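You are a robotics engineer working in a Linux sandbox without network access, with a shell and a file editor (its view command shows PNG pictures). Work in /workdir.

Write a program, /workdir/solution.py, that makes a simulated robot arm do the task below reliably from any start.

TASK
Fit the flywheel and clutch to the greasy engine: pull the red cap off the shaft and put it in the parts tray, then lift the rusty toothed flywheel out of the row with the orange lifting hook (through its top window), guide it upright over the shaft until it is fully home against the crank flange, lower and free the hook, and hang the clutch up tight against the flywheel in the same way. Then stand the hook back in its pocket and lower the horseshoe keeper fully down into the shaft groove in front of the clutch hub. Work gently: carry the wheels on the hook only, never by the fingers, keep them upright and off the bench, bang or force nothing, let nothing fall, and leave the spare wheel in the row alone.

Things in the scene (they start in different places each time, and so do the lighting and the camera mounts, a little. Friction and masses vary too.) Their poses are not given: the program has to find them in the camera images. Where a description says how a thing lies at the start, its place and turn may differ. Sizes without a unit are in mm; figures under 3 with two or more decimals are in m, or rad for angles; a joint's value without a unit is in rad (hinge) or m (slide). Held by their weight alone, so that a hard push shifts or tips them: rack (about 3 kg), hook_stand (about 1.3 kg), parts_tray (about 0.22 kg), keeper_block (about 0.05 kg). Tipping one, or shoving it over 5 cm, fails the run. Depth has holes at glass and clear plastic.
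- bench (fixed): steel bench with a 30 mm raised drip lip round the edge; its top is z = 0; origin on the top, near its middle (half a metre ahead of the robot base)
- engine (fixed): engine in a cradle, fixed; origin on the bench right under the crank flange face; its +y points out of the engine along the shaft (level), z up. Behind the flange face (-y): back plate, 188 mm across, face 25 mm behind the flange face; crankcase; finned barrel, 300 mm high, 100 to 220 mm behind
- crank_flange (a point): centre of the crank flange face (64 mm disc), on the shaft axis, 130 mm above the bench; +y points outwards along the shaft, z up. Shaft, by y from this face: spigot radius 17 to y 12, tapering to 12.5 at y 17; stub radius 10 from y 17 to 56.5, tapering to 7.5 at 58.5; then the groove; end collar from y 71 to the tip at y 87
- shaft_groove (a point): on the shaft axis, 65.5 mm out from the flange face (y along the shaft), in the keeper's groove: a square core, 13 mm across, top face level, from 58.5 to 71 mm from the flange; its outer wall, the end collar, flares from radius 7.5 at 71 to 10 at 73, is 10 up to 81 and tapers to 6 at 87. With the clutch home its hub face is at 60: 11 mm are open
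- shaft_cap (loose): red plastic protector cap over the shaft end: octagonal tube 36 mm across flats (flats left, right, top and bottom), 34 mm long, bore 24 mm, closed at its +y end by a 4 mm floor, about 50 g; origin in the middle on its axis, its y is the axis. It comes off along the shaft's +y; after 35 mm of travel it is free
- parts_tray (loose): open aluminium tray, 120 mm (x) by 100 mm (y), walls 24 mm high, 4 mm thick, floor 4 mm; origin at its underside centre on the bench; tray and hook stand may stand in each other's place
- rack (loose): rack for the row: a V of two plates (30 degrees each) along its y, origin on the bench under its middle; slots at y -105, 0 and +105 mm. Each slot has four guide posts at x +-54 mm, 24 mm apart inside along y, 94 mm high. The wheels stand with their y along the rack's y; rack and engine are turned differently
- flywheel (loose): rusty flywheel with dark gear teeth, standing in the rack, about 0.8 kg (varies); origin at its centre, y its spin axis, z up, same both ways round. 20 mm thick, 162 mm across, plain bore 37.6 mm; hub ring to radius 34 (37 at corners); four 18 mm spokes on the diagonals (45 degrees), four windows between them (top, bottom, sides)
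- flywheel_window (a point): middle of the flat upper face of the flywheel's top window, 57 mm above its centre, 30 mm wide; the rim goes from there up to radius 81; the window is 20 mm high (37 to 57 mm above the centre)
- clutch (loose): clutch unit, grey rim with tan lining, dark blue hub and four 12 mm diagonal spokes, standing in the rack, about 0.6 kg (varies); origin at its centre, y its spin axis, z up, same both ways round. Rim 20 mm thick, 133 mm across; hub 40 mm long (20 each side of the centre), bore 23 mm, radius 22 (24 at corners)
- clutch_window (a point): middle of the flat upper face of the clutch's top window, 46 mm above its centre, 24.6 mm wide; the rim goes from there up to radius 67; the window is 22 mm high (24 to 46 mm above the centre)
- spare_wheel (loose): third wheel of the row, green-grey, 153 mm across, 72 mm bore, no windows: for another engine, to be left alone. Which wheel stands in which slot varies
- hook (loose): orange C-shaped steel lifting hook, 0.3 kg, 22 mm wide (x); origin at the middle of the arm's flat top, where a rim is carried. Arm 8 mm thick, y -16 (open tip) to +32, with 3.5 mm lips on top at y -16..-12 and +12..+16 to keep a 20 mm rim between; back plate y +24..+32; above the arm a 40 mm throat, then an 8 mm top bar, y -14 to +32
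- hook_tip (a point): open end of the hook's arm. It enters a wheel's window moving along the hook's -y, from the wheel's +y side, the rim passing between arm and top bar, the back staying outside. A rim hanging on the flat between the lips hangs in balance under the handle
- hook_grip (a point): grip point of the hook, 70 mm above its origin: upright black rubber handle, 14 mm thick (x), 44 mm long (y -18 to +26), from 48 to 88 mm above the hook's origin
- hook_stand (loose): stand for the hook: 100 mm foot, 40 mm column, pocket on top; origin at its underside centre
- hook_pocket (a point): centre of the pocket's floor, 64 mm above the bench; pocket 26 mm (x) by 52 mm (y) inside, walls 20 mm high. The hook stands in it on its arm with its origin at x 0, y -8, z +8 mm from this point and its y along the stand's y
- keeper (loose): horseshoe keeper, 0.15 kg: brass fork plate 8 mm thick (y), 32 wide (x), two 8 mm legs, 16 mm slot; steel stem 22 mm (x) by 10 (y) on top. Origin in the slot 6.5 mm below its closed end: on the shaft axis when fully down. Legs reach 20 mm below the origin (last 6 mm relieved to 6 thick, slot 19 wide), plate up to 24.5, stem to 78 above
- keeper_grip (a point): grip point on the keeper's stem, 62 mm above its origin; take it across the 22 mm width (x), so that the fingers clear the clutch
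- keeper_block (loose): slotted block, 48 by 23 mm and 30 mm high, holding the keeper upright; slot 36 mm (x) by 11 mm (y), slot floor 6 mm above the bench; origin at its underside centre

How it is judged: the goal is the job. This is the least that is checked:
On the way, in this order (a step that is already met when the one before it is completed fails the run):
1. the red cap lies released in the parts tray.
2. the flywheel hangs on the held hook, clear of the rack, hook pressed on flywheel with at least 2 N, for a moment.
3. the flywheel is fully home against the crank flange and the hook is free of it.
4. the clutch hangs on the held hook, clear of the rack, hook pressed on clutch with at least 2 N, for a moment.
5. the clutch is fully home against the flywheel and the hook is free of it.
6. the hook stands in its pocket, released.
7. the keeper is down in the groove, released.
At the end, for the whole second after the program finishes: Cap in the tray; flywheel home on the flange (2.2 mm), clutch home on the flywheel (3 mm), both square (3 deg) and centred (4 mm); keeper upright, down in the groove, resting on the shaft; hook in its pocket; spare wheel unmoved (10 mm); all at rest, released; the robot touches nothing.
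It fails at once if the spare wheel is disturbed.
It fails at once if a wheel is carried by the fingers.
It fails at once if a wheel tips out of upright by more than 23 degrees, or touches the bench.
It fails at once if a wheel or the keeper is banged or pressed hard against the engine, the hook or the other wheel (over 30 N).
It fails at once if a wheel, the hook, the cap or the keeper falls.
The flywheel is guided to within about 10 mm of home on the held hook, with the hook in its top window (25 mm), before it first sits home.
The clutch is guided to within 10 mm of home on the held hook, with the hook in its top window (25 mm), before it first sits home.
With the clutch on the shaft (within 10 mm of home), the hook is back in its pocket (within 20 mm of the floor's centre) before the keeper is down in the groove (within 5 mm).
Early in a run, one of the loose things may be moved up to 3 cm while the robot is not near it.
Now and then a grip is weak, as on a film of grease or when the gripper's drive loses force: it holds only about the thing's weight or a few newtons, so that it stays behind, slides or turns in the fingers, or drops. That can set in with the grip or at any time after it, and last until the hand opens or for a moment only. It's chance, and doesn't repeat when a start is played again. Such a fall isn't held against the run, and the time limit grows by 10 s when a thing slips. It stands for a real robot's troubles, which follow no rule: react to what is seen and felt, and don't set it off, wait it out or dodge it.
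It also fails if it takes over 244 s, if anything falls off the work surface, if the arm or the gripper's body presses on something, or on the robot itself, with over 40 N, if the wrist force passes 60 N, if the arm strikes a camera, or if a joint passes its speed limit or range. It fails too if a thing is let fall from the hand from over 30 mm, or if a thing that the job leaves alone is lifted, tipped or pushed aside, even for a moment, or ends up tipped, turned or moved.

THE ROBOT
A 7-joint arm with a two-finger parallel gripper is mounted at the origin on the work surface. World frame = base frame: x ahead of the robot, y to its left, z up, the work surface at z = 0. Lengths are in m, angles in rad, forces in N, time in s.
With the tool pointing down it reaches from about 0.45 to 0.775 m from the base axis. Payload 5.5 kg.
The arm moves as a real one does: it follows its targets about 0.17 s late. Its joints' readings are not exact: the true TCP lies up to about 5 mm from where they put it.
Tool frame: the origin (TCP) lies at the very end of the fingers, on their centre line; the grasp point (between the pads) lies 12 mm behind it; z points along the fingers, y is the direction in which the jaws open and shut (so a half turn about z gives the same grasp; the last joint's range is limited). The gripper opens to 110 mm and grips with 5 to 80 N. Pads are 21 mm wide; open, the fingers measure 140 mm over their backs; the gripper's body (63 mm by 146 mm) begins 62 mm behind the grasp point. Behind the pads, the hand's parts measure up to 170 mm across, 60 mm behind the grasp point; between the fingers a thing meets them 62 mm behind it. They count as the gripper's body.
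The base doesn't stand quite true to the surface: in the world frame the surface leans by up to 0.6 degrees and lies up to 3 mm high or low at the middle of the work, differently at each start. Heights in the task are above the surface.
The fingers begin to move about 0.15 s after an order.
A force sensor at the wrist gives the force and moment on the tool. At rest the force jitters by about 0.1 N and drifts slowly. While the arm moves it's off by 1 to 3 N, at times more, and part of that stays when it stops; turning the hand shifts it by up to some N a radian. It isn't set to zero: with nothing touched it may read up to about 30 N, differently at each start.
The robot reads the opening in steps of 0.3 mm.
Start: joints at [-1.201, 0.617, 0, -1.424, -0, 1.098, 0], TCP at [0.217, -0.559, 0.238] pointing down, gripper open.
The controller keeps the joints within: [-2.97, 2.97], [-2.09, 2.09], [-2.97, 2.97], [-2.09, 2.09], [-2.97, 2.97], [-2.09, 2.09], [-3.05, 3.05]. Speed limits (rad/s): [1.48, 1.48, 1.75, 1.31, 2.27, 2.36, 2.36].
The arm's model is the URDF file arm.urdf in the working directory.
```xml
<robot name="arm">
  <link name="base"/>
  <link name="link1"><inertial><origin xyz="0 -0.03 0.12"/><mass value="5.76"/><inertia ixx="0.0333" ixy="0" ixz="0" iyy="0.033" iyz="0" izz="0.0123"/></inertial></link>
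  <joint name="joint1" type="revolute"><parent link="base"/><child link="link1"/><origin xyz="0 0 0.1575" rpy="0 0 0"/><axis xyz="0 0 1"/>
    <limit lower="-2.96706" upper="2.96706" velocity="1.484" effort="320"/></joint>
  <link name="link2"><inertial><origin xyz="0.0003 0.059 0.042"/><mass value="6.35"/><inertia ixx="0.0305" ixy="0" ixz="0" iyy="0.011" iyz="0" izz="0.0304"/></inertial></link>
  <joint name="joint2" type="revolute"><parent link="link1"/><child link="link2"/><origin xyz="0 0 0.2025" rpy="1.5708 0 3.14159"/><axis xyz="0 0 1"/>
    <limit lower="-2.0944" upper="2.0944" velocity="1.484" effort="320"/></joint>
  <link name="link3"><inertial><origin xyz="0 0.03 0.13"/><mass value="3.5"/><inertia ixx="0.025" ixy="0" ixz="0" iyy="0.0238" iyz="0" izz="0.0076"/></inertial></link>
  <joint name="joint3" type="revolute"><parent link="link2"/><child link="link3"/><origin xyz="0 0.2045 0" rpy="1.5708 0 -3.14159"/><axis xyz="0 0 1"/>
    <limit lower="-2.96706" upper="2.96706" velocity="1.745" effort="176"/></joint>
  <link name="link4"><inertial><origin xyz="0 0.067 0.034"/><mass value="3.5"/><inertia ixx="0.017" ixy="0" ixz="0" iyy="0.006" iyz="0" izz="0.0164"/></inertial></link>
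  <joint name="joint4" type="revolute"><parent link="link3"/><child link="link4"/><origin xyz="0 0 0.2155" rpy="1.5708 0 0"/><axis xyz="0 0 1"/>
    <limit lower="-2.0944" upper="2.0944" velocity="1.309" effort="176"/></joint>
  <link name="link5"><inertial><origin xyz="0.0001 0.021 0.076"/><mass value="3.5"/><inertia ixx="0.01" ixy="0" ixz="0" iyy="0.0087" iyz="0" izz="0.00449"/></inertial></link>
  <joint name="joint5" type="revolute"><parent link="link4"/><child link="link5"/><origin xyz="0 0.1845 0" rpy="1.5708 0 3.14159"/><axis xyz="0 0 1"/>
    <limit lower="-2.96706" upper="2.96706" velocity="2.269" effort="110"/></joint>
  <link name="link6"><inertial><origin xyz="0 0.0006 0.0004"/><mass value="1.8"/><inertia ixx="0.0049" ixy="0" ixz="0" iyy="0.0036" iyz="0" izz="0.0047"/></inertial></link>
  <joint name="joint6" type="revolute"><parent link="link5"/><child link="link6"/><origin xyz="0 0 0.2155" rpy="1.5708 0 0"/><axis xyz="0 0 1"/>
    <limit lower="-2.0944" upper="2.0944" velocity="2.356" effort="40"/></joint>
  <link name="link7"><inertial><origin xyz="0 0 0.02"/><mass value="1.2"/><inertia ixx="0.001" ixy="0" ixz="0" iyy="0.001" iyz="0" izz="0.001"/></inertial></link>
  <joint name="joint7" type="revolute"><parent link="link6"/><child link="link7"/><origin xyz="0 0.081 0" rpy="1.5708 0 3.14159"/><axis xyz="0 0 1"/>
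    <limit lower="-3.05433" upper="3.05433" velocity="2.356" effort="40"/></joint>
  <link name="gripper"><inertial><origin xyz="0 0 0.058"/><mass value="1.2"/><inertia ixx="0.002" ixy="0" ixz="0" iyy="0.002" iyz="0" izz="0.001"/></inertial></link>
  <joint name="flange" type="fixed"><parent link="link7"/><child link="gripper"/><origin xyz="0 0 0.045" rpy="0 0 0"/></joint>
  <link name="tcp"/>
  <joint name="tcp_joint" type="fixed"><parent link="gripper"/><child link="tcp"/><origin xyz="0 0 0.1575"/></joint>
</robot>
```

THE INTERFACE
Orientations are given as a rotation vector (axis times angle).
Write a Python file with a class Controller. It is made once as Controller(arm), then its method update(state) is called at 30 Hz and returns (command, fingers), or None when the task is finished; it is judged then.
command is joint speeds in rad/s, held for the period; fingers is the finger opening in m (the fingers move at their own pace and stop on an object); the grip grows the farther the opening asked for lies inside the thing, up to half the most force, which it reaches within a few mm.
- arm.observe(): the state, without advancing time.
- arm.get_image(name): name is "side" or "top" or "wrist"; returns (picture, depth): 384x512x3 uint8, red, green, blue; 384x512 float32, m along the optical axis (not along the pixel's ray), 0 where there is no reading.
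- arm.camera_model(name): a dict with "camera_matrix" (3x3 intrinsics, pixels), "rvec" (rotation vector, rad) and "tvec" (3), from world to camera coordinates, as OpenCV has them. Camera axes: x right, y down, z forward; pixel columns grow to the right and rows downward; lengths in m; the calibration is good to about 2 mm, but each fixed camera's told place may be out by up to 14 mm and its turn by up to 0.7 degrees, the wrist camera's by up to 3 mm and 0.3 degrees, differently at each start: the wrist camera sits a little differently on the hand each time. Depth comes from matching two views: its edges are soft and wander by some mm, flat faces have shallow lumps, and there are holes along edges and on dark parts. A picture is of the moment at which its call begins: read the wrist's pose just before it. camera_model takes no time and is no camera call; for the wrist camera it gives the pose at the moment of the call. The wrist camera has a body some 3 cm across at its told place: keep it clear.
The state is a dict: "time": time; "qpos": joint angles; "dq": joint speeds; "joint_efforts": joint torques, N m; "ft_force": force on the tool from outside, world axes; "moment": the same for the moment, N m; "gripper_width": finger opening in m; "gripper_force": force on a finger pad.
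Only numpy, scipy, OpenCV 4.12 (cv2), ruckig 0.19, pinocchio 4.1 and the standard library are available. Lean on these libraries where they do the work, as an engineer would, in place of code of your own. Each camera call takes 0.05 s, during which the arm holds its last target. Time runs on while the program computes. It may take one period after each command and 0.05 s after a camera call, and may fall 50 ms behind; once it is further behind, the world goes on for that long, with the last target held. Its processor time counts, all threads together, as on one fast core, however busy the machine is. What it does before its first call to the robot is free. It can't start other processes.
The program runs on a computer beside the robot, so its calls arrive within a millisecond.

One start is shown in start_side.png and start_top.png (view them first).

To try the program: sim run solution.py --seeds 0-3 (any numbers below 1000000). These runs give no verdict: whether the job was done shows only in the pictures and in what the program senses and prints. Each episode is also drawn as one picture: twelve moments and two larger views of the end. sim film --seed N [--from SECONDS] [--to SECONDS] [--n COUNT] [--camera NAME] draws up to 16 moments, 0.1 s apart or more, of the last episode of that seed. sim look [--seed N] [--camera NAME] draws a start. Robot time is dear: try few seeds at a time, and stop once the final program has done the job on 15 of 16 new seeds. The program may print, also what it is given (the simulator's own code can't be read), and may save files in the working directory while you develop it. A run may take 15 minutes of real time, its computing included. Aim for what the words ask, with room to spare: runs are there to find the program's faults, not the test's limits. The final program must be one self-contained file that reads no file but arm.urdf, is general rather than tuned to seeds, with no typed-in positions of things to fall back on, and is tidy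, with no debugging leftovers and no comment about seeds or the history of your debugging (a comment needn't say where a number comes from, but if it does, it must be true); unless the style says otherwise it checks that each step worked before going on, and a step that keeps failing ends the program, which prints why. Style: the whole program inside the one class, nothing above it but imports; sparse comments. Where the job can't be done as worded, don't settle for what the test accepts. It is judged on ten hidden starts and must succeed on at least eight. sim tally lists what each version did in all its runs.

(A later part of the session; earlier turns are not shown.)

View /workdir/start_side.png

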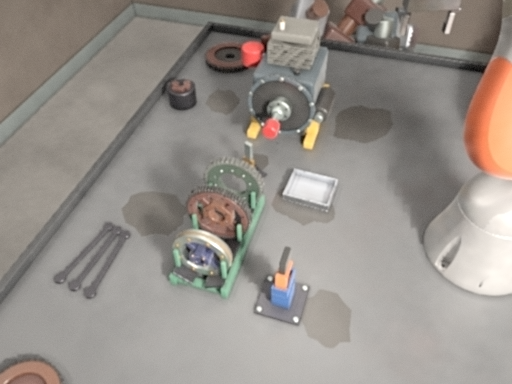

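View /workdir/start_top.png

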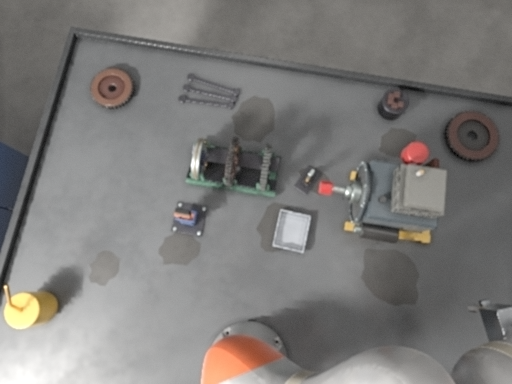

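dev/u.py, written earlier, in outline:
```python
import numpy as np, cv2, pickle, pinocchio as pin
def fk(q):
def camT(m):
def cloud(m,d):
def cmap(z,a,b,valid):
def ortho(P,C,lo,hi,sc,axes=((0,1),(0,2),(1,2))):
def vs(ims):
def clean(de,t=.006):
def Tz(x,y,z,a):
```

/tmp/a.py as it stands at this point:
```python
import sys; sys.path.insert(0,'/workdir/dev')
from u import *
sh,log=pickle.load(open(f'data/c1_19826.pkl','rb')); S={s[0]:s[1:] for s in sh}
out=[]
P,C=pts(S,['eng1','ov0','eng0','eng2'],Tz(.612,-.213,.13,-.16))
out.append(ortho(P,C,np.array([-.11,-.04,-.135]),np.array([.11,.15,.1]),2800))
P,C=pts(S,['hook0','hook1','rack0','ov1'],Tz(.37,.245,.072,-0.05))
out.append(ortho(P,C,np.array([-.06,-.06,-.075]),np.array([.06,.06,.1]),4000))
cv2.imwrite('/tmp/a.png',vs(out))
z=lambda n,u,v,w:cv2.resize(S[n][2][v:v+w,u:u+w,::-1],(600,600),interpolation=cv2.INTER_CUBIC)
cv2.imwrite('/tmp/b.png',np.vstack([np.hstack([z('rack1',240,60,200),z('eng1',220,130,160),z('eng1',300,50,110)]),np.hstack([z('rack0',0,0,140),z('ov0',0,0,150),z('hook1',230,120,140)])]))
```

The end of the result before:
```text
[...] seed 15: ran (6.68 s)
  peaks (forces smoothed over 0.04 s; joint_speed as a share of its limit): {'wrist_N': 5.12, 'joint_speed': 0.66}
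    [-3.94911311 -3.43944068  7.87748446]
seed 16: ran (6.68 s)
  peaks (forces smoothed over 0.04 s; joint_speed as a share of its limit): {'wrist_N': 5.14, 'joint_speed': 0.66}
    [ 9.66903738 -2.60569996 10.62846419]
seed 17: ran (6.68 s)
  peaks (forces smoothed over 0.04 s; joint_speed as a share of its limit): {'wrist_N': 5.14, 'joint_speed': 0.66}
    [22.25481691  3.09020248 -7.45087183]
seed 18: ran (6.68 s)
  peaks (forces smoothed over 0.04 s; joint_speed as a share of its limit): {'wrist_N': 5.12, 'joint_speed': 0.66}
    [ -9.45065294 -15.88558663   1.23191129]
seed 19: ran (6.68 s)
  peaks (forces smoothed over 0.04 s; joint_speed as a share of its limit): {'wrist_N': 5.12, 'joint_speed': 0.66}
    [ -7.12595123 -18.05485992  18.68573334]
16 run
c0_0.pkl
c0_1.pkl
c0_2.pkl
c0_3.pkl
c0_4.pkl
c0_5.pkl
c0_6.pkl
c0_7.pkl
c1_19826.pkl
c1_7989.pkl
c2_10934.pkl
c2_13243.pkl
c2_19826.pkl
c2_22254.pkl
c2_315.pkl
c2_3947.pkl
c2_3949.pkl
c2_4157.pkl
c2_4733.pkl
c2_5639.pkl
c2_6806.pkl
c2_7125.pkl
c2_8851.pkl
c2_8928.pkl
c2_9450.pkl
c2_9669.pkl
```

```bash
cd /workdir; i=4; for n in 19826 3947 8928 4733 315 8851 5639 13243 6806 4157 10934 3949 9669 22254 9450 7125; do mv data/c2_$n.pkl data/s$i.pkl; i=$((i+1)); done
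cat > /tmp/a.py <<'E'
import sys; sys.path.insert(0,'/workdir/dev')
from u import *
out=[]
for i in range(4,20):
    sh,log=pickle.load(open(f'data/s{i}.pkl','rb')); S={s[0]:s[1:] for s in sh}
    P,C=pts(S,['s0','s1','s2'],np.eye(4))
    k=(P[:,0]>.25)&(P[:,0]<.85)&(P[:,1]<.55)&(P[:,1]>-.4)&(P[:,2]<.33); P=P[k]; C=C[k]
    o=np.argsort(P[:,2]); P=P[o]; C=C[o]
    H=np.zeros((302,477,3),np.uint8)
    u=((.55-P[:,1])*500).astype(int); v=((.85-P[:,0])*500).astype(int)
    H[v,u]=cmap(P[:,2:3],-.02,.25,np.ones((len(P),1),bool))[:,0]
    cv2.putText(H,str(i),(5,20),0,.7,(255,255,255),2); out.append(H)
    s,m,im,de=S['w0']; T=np.linalg.inv(fk(s['qpos'])); Q=(cloud(m,de)@T[:3,:3].T+T[:3,3])[clean(de)]*1000
    x,y,z=Q.T
    side=(abs(abs(y)-64)<3)&(z>-40)&(z<-8)&(abs(x+11)<5)
    pad=(abs(x)<6)&(z>-18)&(z<-6)&(abs(abs(y)-55)<6)
    print(i,'x',np.median(x[side&(y>0)]).round(2),np.median(x[side&(y<0)]).round(2),'y',np.median(y[pad&(y>0)]).round(2),np.median(y[pad&(y<0)]).round(2))
cv2.imwrite('/tmp/a.png',np.vstack([np.hstack(out[i:i+4]) for i in (0,4,8,12)]))
E
python3 /tmp/a.py
```

View /tmp/a.png

```text
4 x -10.95 -11.18 y 55.77 -55.21
5 x -13.13 -12.78 y 54.66 -54.97
6 x -10.71 -10.59 y 54.76 -55.44
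7 x -10.66 -11.15 y 56.37 -53.55
8 x -10.15 -9.74 y 56.61 -53.67
9 x -10.32 -10.47 y 54.45 -55.75
10 x -8.79 -8.84 y 57.29 -52.8
11 x -8.6 -8.82 y 54.44 -54.51
12 x -11.9 -11.69 y 55.35 -54.1
13 x -10.3 -10.22 y 54.17 -56.36
14 x -9.48 -9.27 y 55.03 -55.16
15 x -11.26 -11.3 y 58.33 -51.57
16 x -9.48 -9.24 y 56.0 -53.72
17 x -12.65 -12.12 y 56.29 -54.0
18 x -9.1 -8.93 y 54.95 -54.66
19 x -9.97 -9.49 y 56.96 -52.99
```

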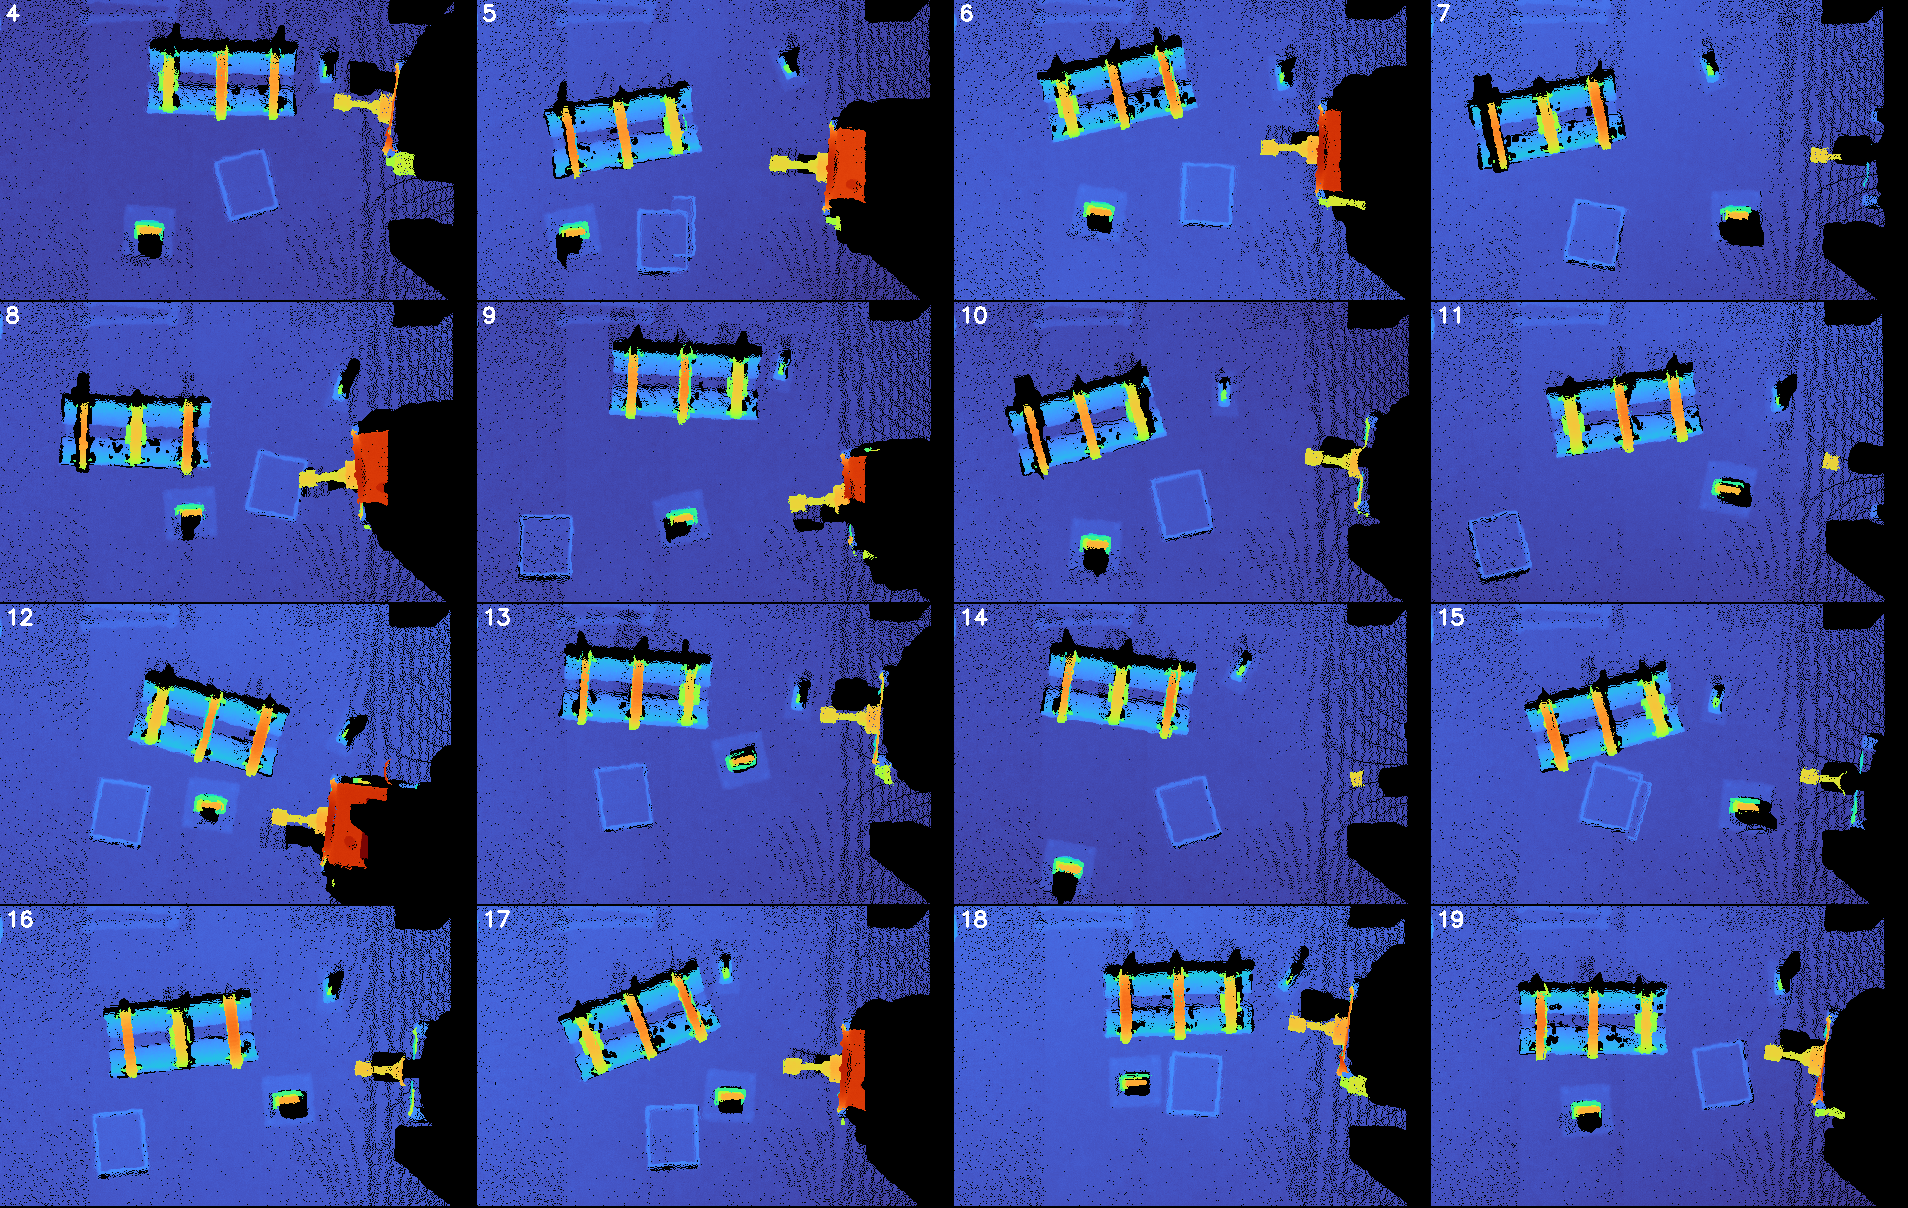

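```bash
cd /workdir; cat > dev/perc.py <<'E'
from types import SimpleNamespace

import cv2
import numpy as np
import pinocchio as pin
from scipy import ndimage
from scipy.optimize import least_squares
from scipy.spatial.transform import Rotation


class Controller:
    TOOL_TO_HAND = np.array([[0., -1, 0, 0], [-1, 0, 0, 0], [0, 0, -1, 0], [0, 0, 0, 1]])
    def __init__(self, arm):
        self.arm = arm
        self.model = pin.buildModelFromUrdf("arm.urdf")
        self.data = self.model.createData()
        self.tcp = self.model.getFrameId("tcp")
        self.mount = np.eye(4)

    @staticmethod
    def frame(x=0., y=0., z=0., rx=0., ry=0., rz=0.):
        pose = np.eye(4)
        pose[:3, :3] = pin.exp3(np.radians([rx, ry, rz]))
        pose[:3, 3] = x, y, z
        return pose

    @staticmethod
    def local(pose, points):
        return (points - pose[:3, 3]) @ pose[:3, :3]

    @staticmethod
    def world(pose, points):
        return points @ pose[:3, :3].T + pose[:3, 3]

    def forward(self, q):
        pin.framesForwardKinematics(self.model, self.data, q)
        tool = self.data.oMf[self.tcp].homogeneous.copy()
        tool[:3, 3] *= 1000
        return tool @ self.TOOL_TO_HAND

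    # ---- shapes
    @staticmethod
    def meet(*distances):
        d = np.array(distances)
        return np.sqrt((np.maximum(d, 0) ** 2).sum(0)) + np.minimum(d.max(0), 0)

    @staticmethod
    def span(value, low, high):
        return np.abs(value - (low + high) / 2) - (high - low) / 2

    @staticmethod
    def polygon(p, sides):
        step = 2 * np.pi / sides
        angle = (np.arctan2(p[:, 0], p[:, 2]) + step / 2) % step - step / 2
        return np.hypot(p[:, 0], p[:, 2]) * np.cos(angle)

    def box(self, p, half_x, y, z):
        return self.meet(np.abs(p[:, 0]) - half_x, self.span(p[:, 1], *y), self.span(p[:, 2], *z))

    def fingers_shape(self, p, opening):
        x = np.abs(p[:, 0]) - opening / 2
        width = np.abs(p[:, 1]) - 10.5
        return np.minimum(self.meet(self.span(x, 0, 15), width, self.span(p[:, 2], 0, 23)),
                          self.meet(self.span(x, 3.5, 15), width, self.span(p[:, 2], 0, 74)))

    def engine_shape(self, p):
        r, y = np.hypot(p[:, 0], p[:, 2]), p[:, 1]
        rings = ((84, -40, -25), (32, -40, 0), (17, -10, 13), (10, -10, 57), (6.5, 0, 87), (10, 72, 82))
        return np.min([self.meet(r - radius, self.span(y, a, b)) for radius, a, b in rings], 0)

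    def cap_shape(self, p):
        return self.meet(self.polygon(p, 8) - 18, np.abs(p[:, 1]) - 17)

    def capped_engine_shape(self, p):
        return np.minimum(self.engine_shape(p), self.cap_shape(p - (0, 74, 0)))

    def wheel_shape(self, p, w):
        r, y = np.hypot(p[:, 0], p[:, 2]), np.abs(p[:, 1])
        rim = self.meet(np.maximum(r - w.radius, w.window - self.polygon(p, 12)), y - 10)
        hub = self.meet(np.maximum(self.polygon(p, 8) - w.hub, w.bore - r), y - w.half_length)
        diagonal = np.abs(np.abs(p[:, 0]) - np.abs(p[:, 2])) / np.sqrt(2)
        spokes = self.meet(diagonal - w.spoke / 2, self.span(r, w.hub - 2, w.window + 4), y - w.spoke_y)
        return np.min([rim, hub, spokes], 0)

    def hook_shape(self, p):
        parts = ((7, (-18, 26), (46, 88)), (11, (-14, 32), (40, 48)), (11, (24, 32), (-8, 48)), (11, (-16, 32), (-8, 0)))
        return np.min([self.box(p, *part) for part in parts], 0)

    def stand_shape(self, p):
        walls = np.maximum(self.box(p, 17, (-22, 38), (-12, 12)), -self.box(p, 13, (-18, 34), (-8, 50)))
        return np.min([walls, self.box(p, 20, (-12, 28), (-72, -12)), self.box(p, 50, (-42, 58), (-80, -66))], 0)

    def keeper_shape(self, p):
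        plate = np.maximum(self.box(p, 16, (-4, 4), (-20, 24.5)), -self.box(p, 8, (-9, 9), (-30, 6.5)))
        return np.minimum(plate, self.box(p, 11, (-5, 5), (24.5, 78)))

    def block_shape(self, p):
        return np.maximum(self.box(p, 24, (-11.5, 11.5), (-26, 4)), -self.box(p, 18, (-5.5, 5.5), (-20, 20)))

    FLY = SimpleNamespace(radius=80, window=57, hub=34, bore=18.8, half_length=10, spoke=18, spoke_y=10)
    CLU = SimpleNamespace(radius=66.5, window=46, hub=22, bore=11.5, half_length=20, spoke=12, spoke_y=10)

    def cloud(self, s, camera, picture, depth):
        hand = self.forward(np.array(s["qpos"]))
        to_camera = np.eye(4)
        to_camera[:3, :3] = cv2.Rodrigues(np.array(camera["rvec"]))[0]
        to_camera[:3, 3] = 1000 * np.array(camera["tvec"])
        lens = hand @ self.mount @ np.linalg.inv(to_camera @ hand)
        depth = 1000 * depth
        smooth = cv2.medianBlur(depth, 3)
        step = cv2.morphologyEx(smooth, cv2.MORPH_GRADIENT, np.ones((3, 3), np.uint8))
        v, u = np.nonzero((depth > 85) & (step < 4 + 0.035 * smooth))
        K = camera["camera_matrix"]
        rays = np.c_[(u - K[0, 2]) / K[0, 0], (v - K[1, 2]) / K[1, 1], np.ones(len(u))]
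        points = self.world(lens, rays * depth[v, u, None])
        hsv = cv2.cvtColor(picture, cv2.COLOR_RGB2HSV)[v, u]
        bench = points[::23]
        plane = np.zeros(3)
        for gate in (15, 6, 3, 2):
            flat = bench[np.abs(bench[:, 2] - bench[:, :2] @ plane[:2] - plane[2]) < gate]
            plane = np.linalg.lstsq(np.c_[flat[:, :2], np.ones(len(flat))], flat[:, 2], rcond=None)[0]
        height = points[:, 2] - points[:, :2] @ plane[:2] - plane[2]
        keep = height > 3
        return SimpleNamespace(points=points[keep], hsv=hsv[keep], height=height[keep], plane=plane, eye=lens[:3, 3], hand=hand, opening=1000*s['gripper_width'])

    def standing(self, view, xy, height, yaw):
        a, b, c = view.plane
        lean = self.frame(xy[0], xy[1], a * xy[0] + b * xy[1] + c + height, np.degrees(b), -np.degrees(a))
        return lean @ self.frame(rz=yaw)

    def fit(self, shape, pose, views, free=(0, 1, 2, 5), gates=(10, 4, 2), reach=130):
        points, eyes = [], []
        for view in views:
            near = view.points[np.abs(view.points - pose[:3, 3]).max(1) < reach]
            near = near[np.abs(shape(self.local(pose, near))) < gates[0] + 5]
            points.append(near)
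            eyes.append(np.broadcast_to(view.eye, near.shape))
        points, eyes = np.vstack(points), np.vstack(eyes)
        stride = len(points) // 2500 + 1
        points, eyes = points[::stride], eyes[::stride]

        def change(values):
            full = np.zeros(6)
            full[list(free)] = values
            return self.frame(*full)

        for gate in gates:
            p = self.local(pose, points)
            sight = self.local(pose, eyes) - p
            sight /= np.linalg.norm(sight, axis=1, keepdims=True)
            d = shape(p)
            p = p[(np.abs(d) < gate) & (shape(p + 0.1 * sight) > d)]
            if len(p) < 30:
                return pose, 0
            result = least_squares(lambda values: shape(self.local(change(values), p)), np.zeros(len(free)),
                                   loss="cauchy", f_scale=gate / 3, xtol=1e-2, ftol=1e-4, max_nfev=12)
            pose = pose @ change(result.x)
        return pose, stride * int((np.abs(result.fun) < 1.5).sum())

    def blobs(self, view, mask):
        points, height = view.points[mask], view.height[mask]
        if len(points) < 10:
            return
        cells = ((points[:, :2] - points[:, :2].min(0)) / 4).astype(int)
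        grid = np.zeros(cells.max(0) + 1, bool)
        grid[tuple(cells.T)] = True
        labels = ndimage.label(grid, np.ones((3, 3)))[0][tuple(cells.T)]
        for label in np.flatnonzero(np.bincount(labels) >= 12):
            own = labels == label
            centre, (a, b), angle = cv2.minAreaRect(points[own, :2].astype(np.float32))
            yield SimpleNamespace(xy=np.array(centre), length=max(a, b), width=min(a, b), yaw=angle + 90 * (b > a),
                                  top=np.percentile(height[own], 97), count=own.sum(), hsv=view.hsv[mask][own])
E
cat > /tmp/a.py <<'E'
import sys,time; sys.path.insert(0,'/workdir/dev')
from u import *
import perc
c=perc.Controller(None)
for i in range(4,20):
    sh,log=pickle.load(open(f'data/s{i}.pkl','rb')); S={s[0]:s[1:] for s in sh}
    c.mount=np.eye(4); t=time.time(); v=c.cloud(*S['w0']); t1=time.time()
    T,n=c.fit(lambda p:c.fingers_shape(p,v.opening),v.hand,[v],(0,1,2),(6,3,1.5),90)
    E=np.linalg.inv(v.hand)@T; print(i,E[:3,3],n,round(t1-t,3),round(time.time()-t1,3))
    if i>8: continue
    for n in ('s0','s1','s2'):
        v=c.cloud(*S[n])
        for lo in (112,75):
          for b in c.blobs(v,(v.height>lo)&(v.height<330)):
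            if lo==112 or b.top<112: print('   ',n,lo,b.xy.round(),round(b.length),round(b.width),round(b.yaw),round(b.top),b.count)
E
python3 /tmp/a.py
```

```text
4 [-0.4067  0.5281 -0.1016] 5586 0.02 0.013
    s0 112 [ 602. -196.] 233 145 9 199 5292
    s0 112 [685. 101.] 149 19 174 168 1940
    s0 112 [678.   2.] 128 19 178 173 1313
    s0 75 [ 709. -100.] 25 7 178 105 76
    s0 75 [738. -16.] 7 3 11 94 21
    s1 112 [390. 251.] 48 16 82 162 783
    s1 112 [675.  -1.] 128 26 179 172 1293
    s1 112 [679. 108.] 138 21 179 181 1436
    s1 112 [688. 213.] 116 24 179 152 1216
    s1 75 [ 78. -17.] 151 37 77 106 1160
    s1 75 [707. -98.] 14 2 171 87 25
    s1 75 [748. 197.] 15 3 27 94 28
    s2 112 [75. 39.] 59 10 112 147 543
    s2 112 [389. 252.] 49 19 90 162 499
    s2 112 [684. 213.] 107 29 174 152 977
    s2 75 [672. 114.] 114 17 173 93 254
    s2 75 [740. 116.] 13 13 40 94 52
5 [-0.1573  2.3     1.9965] 5655 0.011 0.01
    s0 112 [ 403. -163.] 29 27 93 130 225
    s0 112 [ 516. -135.] 185 182 90 221 9410
    s0 75 [553. 126.] 8 3 173 94 38
    s0 75 [594. 131.] 12 2 179 78 15
    s0 75 [713. -73.] 18 7 17 104 109
    s1 112 [ 93. -10.] 21 3 75 114 22
    s1 112 [521. -51.] 32 31 178 146 341
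    s1 112 [582. 256.] 137 19 10 171 1597
    s1 112 [600. 151.] 114 26 10 151 1027
    s1 75 [83. -7.] 145 39 80 111 1466
    s1 75 [389. 335.] 34 16 9 84 219
    s1 75 [517. 336.] 13 9 168 94 35
    s1 75 [712. -69.] 14 13 170 104 108
    s2 112 [78. 50.] 59 11 112 148 572
    s2 112 [386. 357.] 48 17 96 161 654
    s2 112 [565. 361.] 146 19 10 179 1263
    s2 112 [582. 259.] 141 22 7 171 1492
    s2 112 [599. 158.] 115 22 6 150 841
6 [0.2298 0.1033 4.9894] 6504 0.009 0.011
    s0 112 [ 512. -176.] 242 194 16 222 10713
    s0 112 [654. 101.] 76 18 180 155 714
    s0 112 [709. 115.] 18 3 1 119 25
    s0 75 [ 695. -106.] 19 7 177 105 92
    s0 75 [744. 122.] 14 14 122 94 119
    s1 112 [428. 258.] 47 17 76 161 550
    s1 112 [555. -74.] 35 22 1 147 314
    s1 112 [637. 320.] 113 20 11 146 747
    s1 112 [658. 220.] 129 17 14 172 1205
    s1 112 [683. 119.] 142 23 13 180 1804
    s1 75 [ 83. -16.] 135 33 78 102 1044
    s1 75 [611. 226.] 10 5 26 92 23
    s1 75 [617. 194.] 11 5 178 93 23
    s1 75 [ 695. -105.] 22 10 174 104 124
    s1 75 [720. 219.] 8 5 178 92 30
    s2 112 [81. 33.] 68 13 106 147 626
    s2 112 [427. 264.] 40 18 83 161 379
    s2 112 [637. 324.] 114 22 14 152 1084
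    s2 112 [663. 220.] 139 24 13 171 1758
    s2 112 [621. 112.] 18 4 10 120 32
    s2 112 [706. 131.] 104 15 12 155 700
7 [-1.739   0.3249  3.8682] 6399 0.011 0.011
    s0 112 [420. -63.] 46 20 90 161 534
    s0 112 [ 536. -255.] 92 33 81 146 685
    s0 75 [ 477. -321.] 51 5 169 92 95
    s0 75 [709.  -9.] 20 11 34 104 106
    s1 112 [424. -70.] 14 3 86 144 26
    s1 112 [604. 313.] 116 23 10 150 1215
    s1 112 [619. 211.] 138 20 11 180 1491
    s1 75 [ 83. -13.] 145 38 80 110 1389
    s1 75 [711.  -8.] 24 10 179 104 110
    s2 112 [77. 43.] 57 13 113 147 566
    s2 112 [578. 418.] 133 17 12 172 1223
    s2 112 [603. 316.] 117 23 10 151 1044
    s2 112 [625. 212.] 149 26 11 179 2121
8 [-1.7493 -0.5593  3.5309] 6498 0.011 0.011
    s0 112 [ 400. -185.] 14 8 76 121 32
    s0 112 [ 505. -147.] 193 187 90 222 10267
    s0 112 [ 632. -257.] 36 9 15 192 132
    s0 75 [ 676. -131.] 18 8 172 104 69
    s1 112 [429. 169.] 45 16 93 161 476
    s1 112 [495. -67.] 37 32 94 147 461
    s1 112 [579. 172.] 142 18 178 180 1251
    s1 112 [584. 277.] 114 23 179 151 1598
    s1 75 [ 81. -12.] 146 36 78 108 1290
    s2 112 [77. 40.] 63 12 110 146 595
    s2 112 [432. 170.] 49 7 84 160 86
    s2 112 [580. 174.] 149 22 178 178 1995
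    s2 112 [583. 383.] 132 15 179 172 968
    s2 112 [584. 279.] 114 22 178 151 958
    s2 75 [534. 369.] 5 4 136 94 14
    s2 75 [643. 396.] 8 3 177 94 17
9 [ 0.6113 -0.0808  3.3937] 6600 0.01 0.011
10 [-2.3964 -1.6855  0.9738] 6225 0.008 0.01
11 [-0.9153 -1.7349  3.3762] 5748 0.012 0.012
12 [-1.1459  1.2312  5.1527] 6357 0.011 0.011
13 [ 0.8639 -0.2676  3.9714] 6735 0.011 0.01
14 [ 0.0715 -1.2222  3.0807] 6732 0.011 0.011
15 [-3.5616  0.8802  5.0393] 6546 0.011 0.011
16 [-1.4933 -1.1409  4.8845] 6762 0.011 0.012
17 [-1.2921  1.8196  5.11  ] 6411 0.011 0.011
18 [-0.5142 -1.4953  5.2025] 6849 0.012 0.011
19 [-2.1454 -0.7581  2.9952] 6522 0.011 0.011
```

```bash
cd /workdir; cat > /tmp/a.py <<'E'
import sys,time; sys.path.insert(0,'/workdir/dev')
from u import *
import perc
c=perc.Controller(None); out=[]
for i in range(4,20):
    sh,log=pickle.load(open(f'data/s{i}.pkl','rb')); S={s[0]:s[1:] for s in sh}
    r=[]
    for n in ('w0','s1','s2'):
        v=c.cloud(*S[n])
        T,k=c.fit(lambda p:c.fingers_shape(p,v.opening),v.hand,[v],(0,1,2),(6,3,1.5),90)
        E=np.linalg.inv(v.hand)@T; p=c.local(v.hand,v.points)-[E[0,3],E[1,3],0]
        x=abs(p[:,0])-v.opening/2
        k=(x>1.1)&(x<2.4)&(abs(p[:,1])<7)&(abs(p[:,2]-23)<8)
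        r+=[E[2,3].round(1),(np.median(p[k,2])-23).round(1),k.sum()]
    print(i,*r,v.plane@[550,100,1])
    if i<10: out.append(ortho(p/1000,cv2.cvtColor(v.hsv[None],cv2.COLOR_HSV2RGB)[0],np.array([.045,-.015,-.01]),np.array([.075,.015,.05]),8000,((0,2),(1,2))))
cv2.imwrite('/tmp/a.png',vs([np.hstack(out[:3]),np.hstack(out[3:])]))
E
python3 /tmp/a.py
```

View /tmp/a.png

```text
4 -0.1 -0.0 193 -0.2 -0.2 187 -0.2 -0.1 170 -1.5132935085823127
5 2.0 2.1 205 1.9 2.0 193 2.0 2.5 165 0.5899654637724043
6 5.0 5.1 177 5.0 5.1 173 5.0 5.0 176 5.549945690557418
7 3.9 4.3 196 4.0 3.9 205 3.8 4.2 221 5.170461570867006
8 3.5 3.8 152 3.8 3.7 191 3.6 3.8 184 1.6304007171447754
9 3.4 3.5 213 3.5 3.4 191 3.5 3.4 174 -1.733274787312036
10 1.0 0.9 144 1.1 1.1 163 1.0 1.1 172 -0.6921482091677845
11 3.4 3.8 183 3.3 3.8 229 3.5 3.7 217 2.240052859153696
12 5.2 5.2 173 5.2 5.3 195 5.2 5.3 170 5.80124791790418
13 4.0 4.1 143 4.0 3.9 173 4.0 4.1 195 0.13114036532044349
14 3.1 3.2 185 3.3 3.2 174 3.2 3.3 199 0.0880867300283299
15 5.0 5.1 207 5.2 5.2 201 5.2 5.2 203 3.2270473672742006
16 4.9 5.1 217 4.9 5.0 213 5.1 5.0 193 6.987089229655616
17 5.1 5.1 181 5.1 5.0 173 5.0 5.2 146 4.653985872245631
18 5.2 5.3 187 5.4 5.3 182 5.3 5.3 161 6.556322796565417
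19 3.0 3.0 190 2.9 3.1 192 2.9 3.1 216 0.7551500475995763
```

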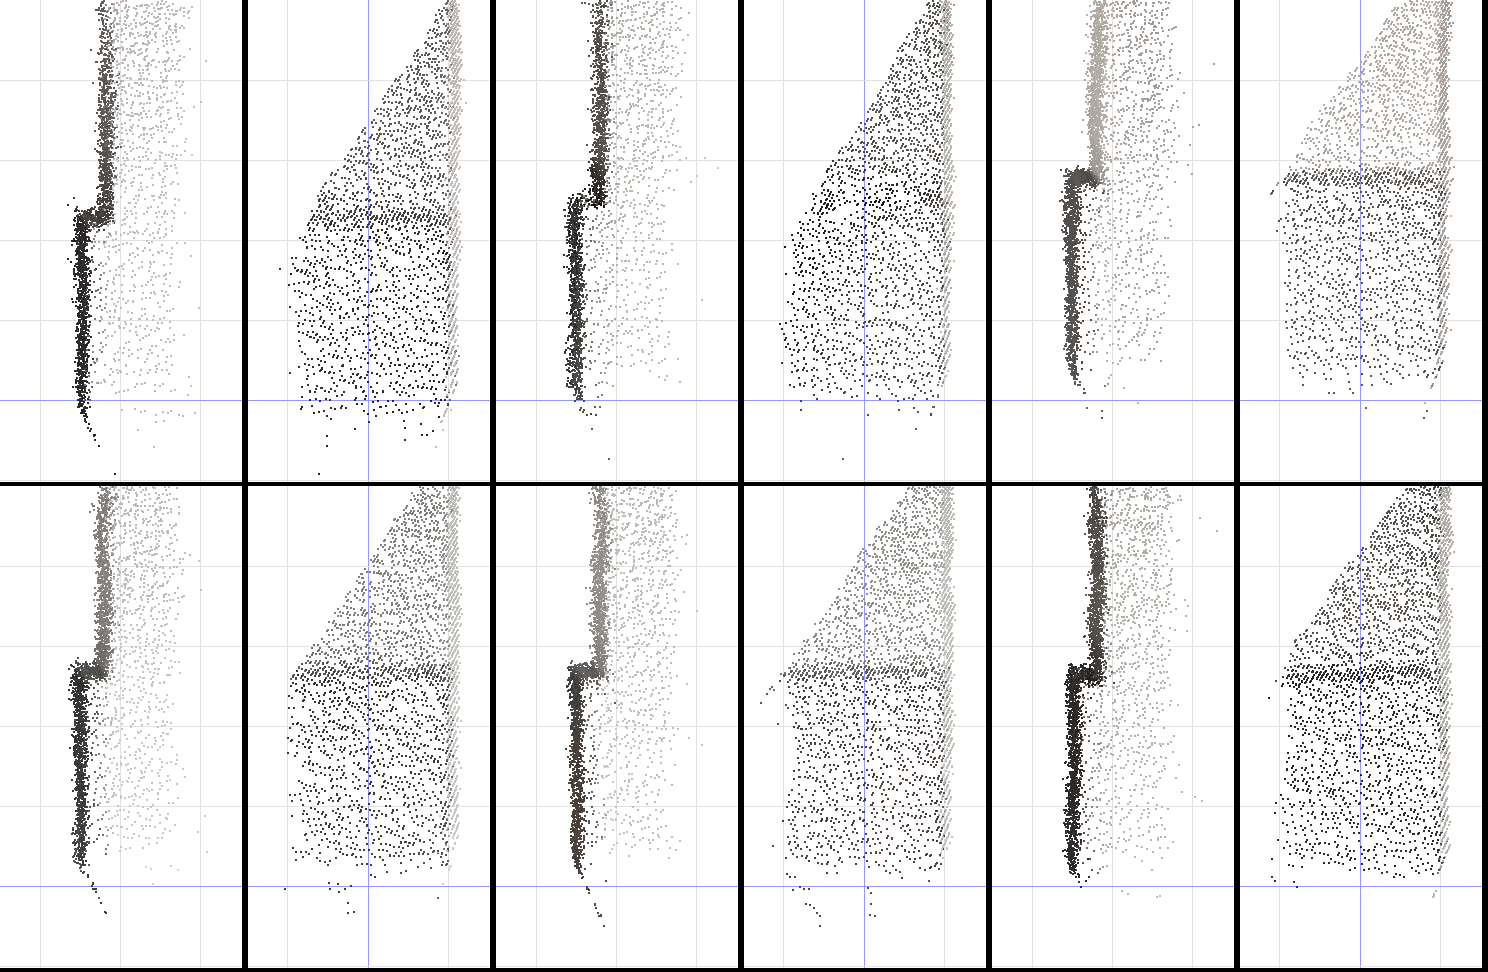

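```bash
cd /workdir; sed -i 's/self.span(p\[:, 2\], 0, 23)/self.span(p[:, 2], 0, 25.5)/' dev/perc.py; cat >> dev/u.py <<'E'
def desc(T):
    from scipy.spatial.transform import Rotation
    return np.r_[T[:3,3],Rotation.from_matrix(T[:3,:3]).as_euler('xyz',degrees=True)].round(2)
def resid(c,shape,T,vs_,lo,hi,sc=4000):
    p=np.vstack([c.local(T,v.points) for v in vs_]); d=shape(p); k=abs(d)<12
    col=cmap(d[k][:,None],-3,3,np.ones((k.sum(),1),bool))[:,0,::-1]
    return ortho(p[k]/1000,col,np.array(lo)/1000,np.array(hi)/1000,sc)
E
cat > /tmp/a.py <<'E'
import sys,time; sys.path.insert(0,'/workdir/dev')
from u import *
import perc
c=perc.Controller(None); out=[]
for f in ('19826','7989'):
    sh,log=pickle.load(open(f'data/c1_{f}.pkl','rb')); S={s[0]:s[1:] for s in sh}
    c.mount=np.eye(4); v=c.cloud(*S['w0'])
    T,n=c.fit(lambda p:c.fingers_shape(p,v.opening),v.hand,[v],(0,1,2),(6,3,1.5),90)
    c.mount=np.linalg.inv(T)@v.hand; print(c.mount[:3,3])
    V={n:c.cloud(*S[n]) for n in S if n not in('top','side')}
    def test(name,shape,xy,h,yaw,names,free=(0,1,2,5)):
        R=None
        for n in names:
            t=time.time(); T,k=c.fit(shape,c.standing(V[n],xy,h,yaw),[V[n]],free,(20,10,4,2))
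            print(name,n,desc(T),k,'h',(T[2,3]-V[n].plane@[T[0,3],T[1,3],1]).round(2),round(time.time()-t,3))
            if R is None: R=T
        return R
    def bl(n,lo): return list(c.blobs(V[n],(V[n].height>lo)&(V[n].height<200)))
    if f=='19826':
        T=test('eng',c.capped_engine_shape,(636,-211),130,-9,['eng1','ov0','eng0','eng2'])
        out.append(resid(c,c.capped_engine_shape,T,[V['eng1']],(-100,-40,-100),(100,100,60),3000))
        sf=lambda p:c.wheel_shape(p,c.FLY); sc=lambda p:c.wheel_shape(p,c.CLU)
        T=test('fly',sf,(679,108),100,0,['rack1','rack0','rack2','ov0','ov1'],range(6))
        out.append(resid(c,sf,T,[V['rack1']],(-90,-30,-90),(90,30,90),3000))
        T=test('clu',sc,(685,213),85,0,['ov0','rack0','ov1'],range(6))
        out.append(resid(c,sc,T,[V['ov0'],V['rack0']],(-90,-30,-90),(90,30,90),3000))
        test('hook',c.hook_shape,(389,247),72,-5,['hook0','hook1','rack0','ov1','ov0'])
        test('stand',c.stand_shape,(389,247),72,-5,['hook0','hook1','rack0','ov1','ov0'])
        test('keep',c.keeper_shape,(708,-100),26,0,['eng1','eng0','eng2','rack2','ov0'])
        test('block',c.block_shape,(708,-100),26,0,['eng1','eng0','eng2','rack2','ov0'])
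    else:
        T=test('eng',c.capped_engine_shape,(548,-295),130,0,['eng1','ov0','eng0','eng2'])
        for b in bl('rack0',112)+bl('hook0',112): print(b.xy,b.top,b.yaw,b.length)
        for b in bl('rack0',112):
            if b.top>176: test('fly',sf,b.xy,100,b.yaw,['rack1','rack0','rack2','ov0','ov1'],range(6))
            if 145<b.top<156 and b.length>80: test('clu',sc,b.xy,85,b.yaw,['rack1','rack0','rack2','ov0','ov1'],range(6))
cv2.imwrite('/tmp/a.png',vs(out))
E
python3 /tmp/a.py
```

View /tmp/a.png

```text
[ 0.473  -0.4973  2.7004]
eng eng1 [ 637.17 -211.54  132.84    0.05   -0.03   -8.28] 8630 h 130.06 0.031
eng ov0 [ 640.62 -211.18  143.11   -0.07    0.01   -8.43] 4116 h 141.07 0.036
eng eng0 [ 637.69 -210.05  131.99   -0.05   -0.07   -8.36] 1426 h 129.26 0.028
eng eng2 [ 637.67 -209.98  132.61   -0.04   -0.06   -8.03] 3178 h 129.32 0.031
fly rack1 [687.81 105.69 104.23   0.46   0.25  -1.41] 8526 h 101.96 0.069
fly rack0 [688.36 115.62 103.06   9.04   2.57  -0.24] 2256 h 100.96 0.045
fly rack2 [688.66  98.92 103.09  -7.7   13.92  -5.21] 2114 h 100.83 0.06
fly ov0 [688.78 106.33 102.2   -2.1    1.58  -1.89] 2991 h 100.57 0.062
fly ov1 [688.37 114.41 101.73   7.74   2.67  -0.45] 1932 h 100.67 0.056
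clu ov0 [691.57 212.95  86.95   0.16  -0.48  -1.39] 3831 h 85.46 0.044
clu rack0 [690.75 205.73  87.63  -6.42   3.45  -2.33] 2254 h 85.47 0.053
clu ov1 [690.82 217.63  86.71   7.96   4.45  -1.33] 1276 h 85.4 0.045
hook hook0 [387.12 243.46  75.44   0.09   0.09  -5.89] 964 h 72.97 0.023
hook hook1 [387.38 243.26  75.89   0.1    0.1   -3.58] 2334 h 72.95 0.02
hook rack0 [386.69 244.13  75.05   0.04  -0.    -4.79] 2590 h 72.89 0.019
hook ov1 [385.48 242.73  75.01   0.13   0.1   -5.07] 588 h 73.16 0.02
hook ov0 [386.74 238.61  74.21  -0.07   0.02  -2.25] 654 h 72.62 0.025
stand hook0 [387.27 242.55  74.62   0.09   0.08  -3.5 ] 2288 h 72.15 0.028
stand hook1 [386.77 242.85  75.09   0.1    0.1   -3.65] 3484 h 72.15 0.031
stand rack0 [386.65 242.47  74.36   0.04  -0.    -4.36] 3828 h 72.19 0.029
stand ov1 [386.32 247.56  74.03   0.14   0.1   -2.91] 1208 h 72.16 0.02
stand ov0 [386.24 244.68  73.9   -0.07   0.02  -5.85] 1806 h 72.32 0.02
keep eng1 [694.36 -88.59  27.01   0.04  -0.04   9.86] 0 h 24.09 0.019
keep eng0 [692.52 -89.4   27.27  -0.07  -0.05   7.43] 0 h 24.6 0.015
keep eng2 [695.39 -96.    29.7   -0.05  -0.05   2.28] 97 h 26.44 0.019
keep rack2 [696.94 -87.14  26.15   0.    -0.03   2.69] 0 h 23.9 0.016
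keep ov0 [692.77 -95.01  28.13  -0.07   0.03   7.08] 0 h 26.26 0.019
block eng1 [689.13 -87.12  34.91   0.05  -0.03   0.17] 134 h 32.0 0.018
block eng0 [692.01 -88.    31.38  -0.07  -0.05   7.36] 91 h 28.72 0.017
block eng2 [689.02 -90.52  33.59  -0.04  -0.05   1.48] 99 h 30.34 0.017
block rack2 [692.29 -86.95  32.76   0.    -0.03   1.82] 67 h 30.51 0.018
block ov0 [690.64 -90.17  34.49  -0.07   0.03   6.25] 45 h 32.62 0.017
[ 0.6148 -0.3448 -1.677 ]
eng eng1 [ 555.97 -290.46  127.33    0.17   -1.      1.36] 11256 h 128.98 0.037
eng ov0 [ 558.24 -289.55  137.77    0.26   -0.9     1.32] 5136 h 139.77 0.046
eng eng0 [ 555.83 -290.07  127.18    0.09   -0.88    1.46] 2424 h 128.65 0.027
eng eng2 [ 555.62 -290.23  127.18    0.09   -0.89    1.07] 4437 h 128.55 0.032
[348.5447 296.1394] 160.7340350195685 93.98389267921448 50.76203918457031
[617.9534 304.5914] 151.5189908018927 23.695173263549805 117.3575210571289
[662.3568 207.001 ] 170.98831678395607 24.407861709594727 141.66717529296875
[ 7.5673 92.1397] 145.69239802600086 170.69524383544922 38.85122299194336
[345.8617 296.36  ] 161.05673348135338 88.8955078125 51.006221771240234
[578.4236 287.2628] 132.5912074393642 26.117307662963867 34.40839385986328
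[607.7438 193.8332] 129.22752526827475 22.501482009887695 19.959169387817383
clu rack1 [616.31 311.08  85.85   7.05   0.24  23.1 ] 4935 h 84.62 0.068
clu rack0 [616.09 311.49  86.     7.31  -0.75  22.48] 1956 h 84.6 0.055
clu rack2 [623.75 296.69  86.92 -11.62  -1.69  26.68] 1972 h 85.39 0.05
clu ov0 [620.86 305.73  87.82  -0.73  -1.93  24.25] 1464 h 85.97 0.039
clu ov1 [620.89 301.16  86.32  -6.54  -2.05  23.45] 1286 h 84.76 0.066
```

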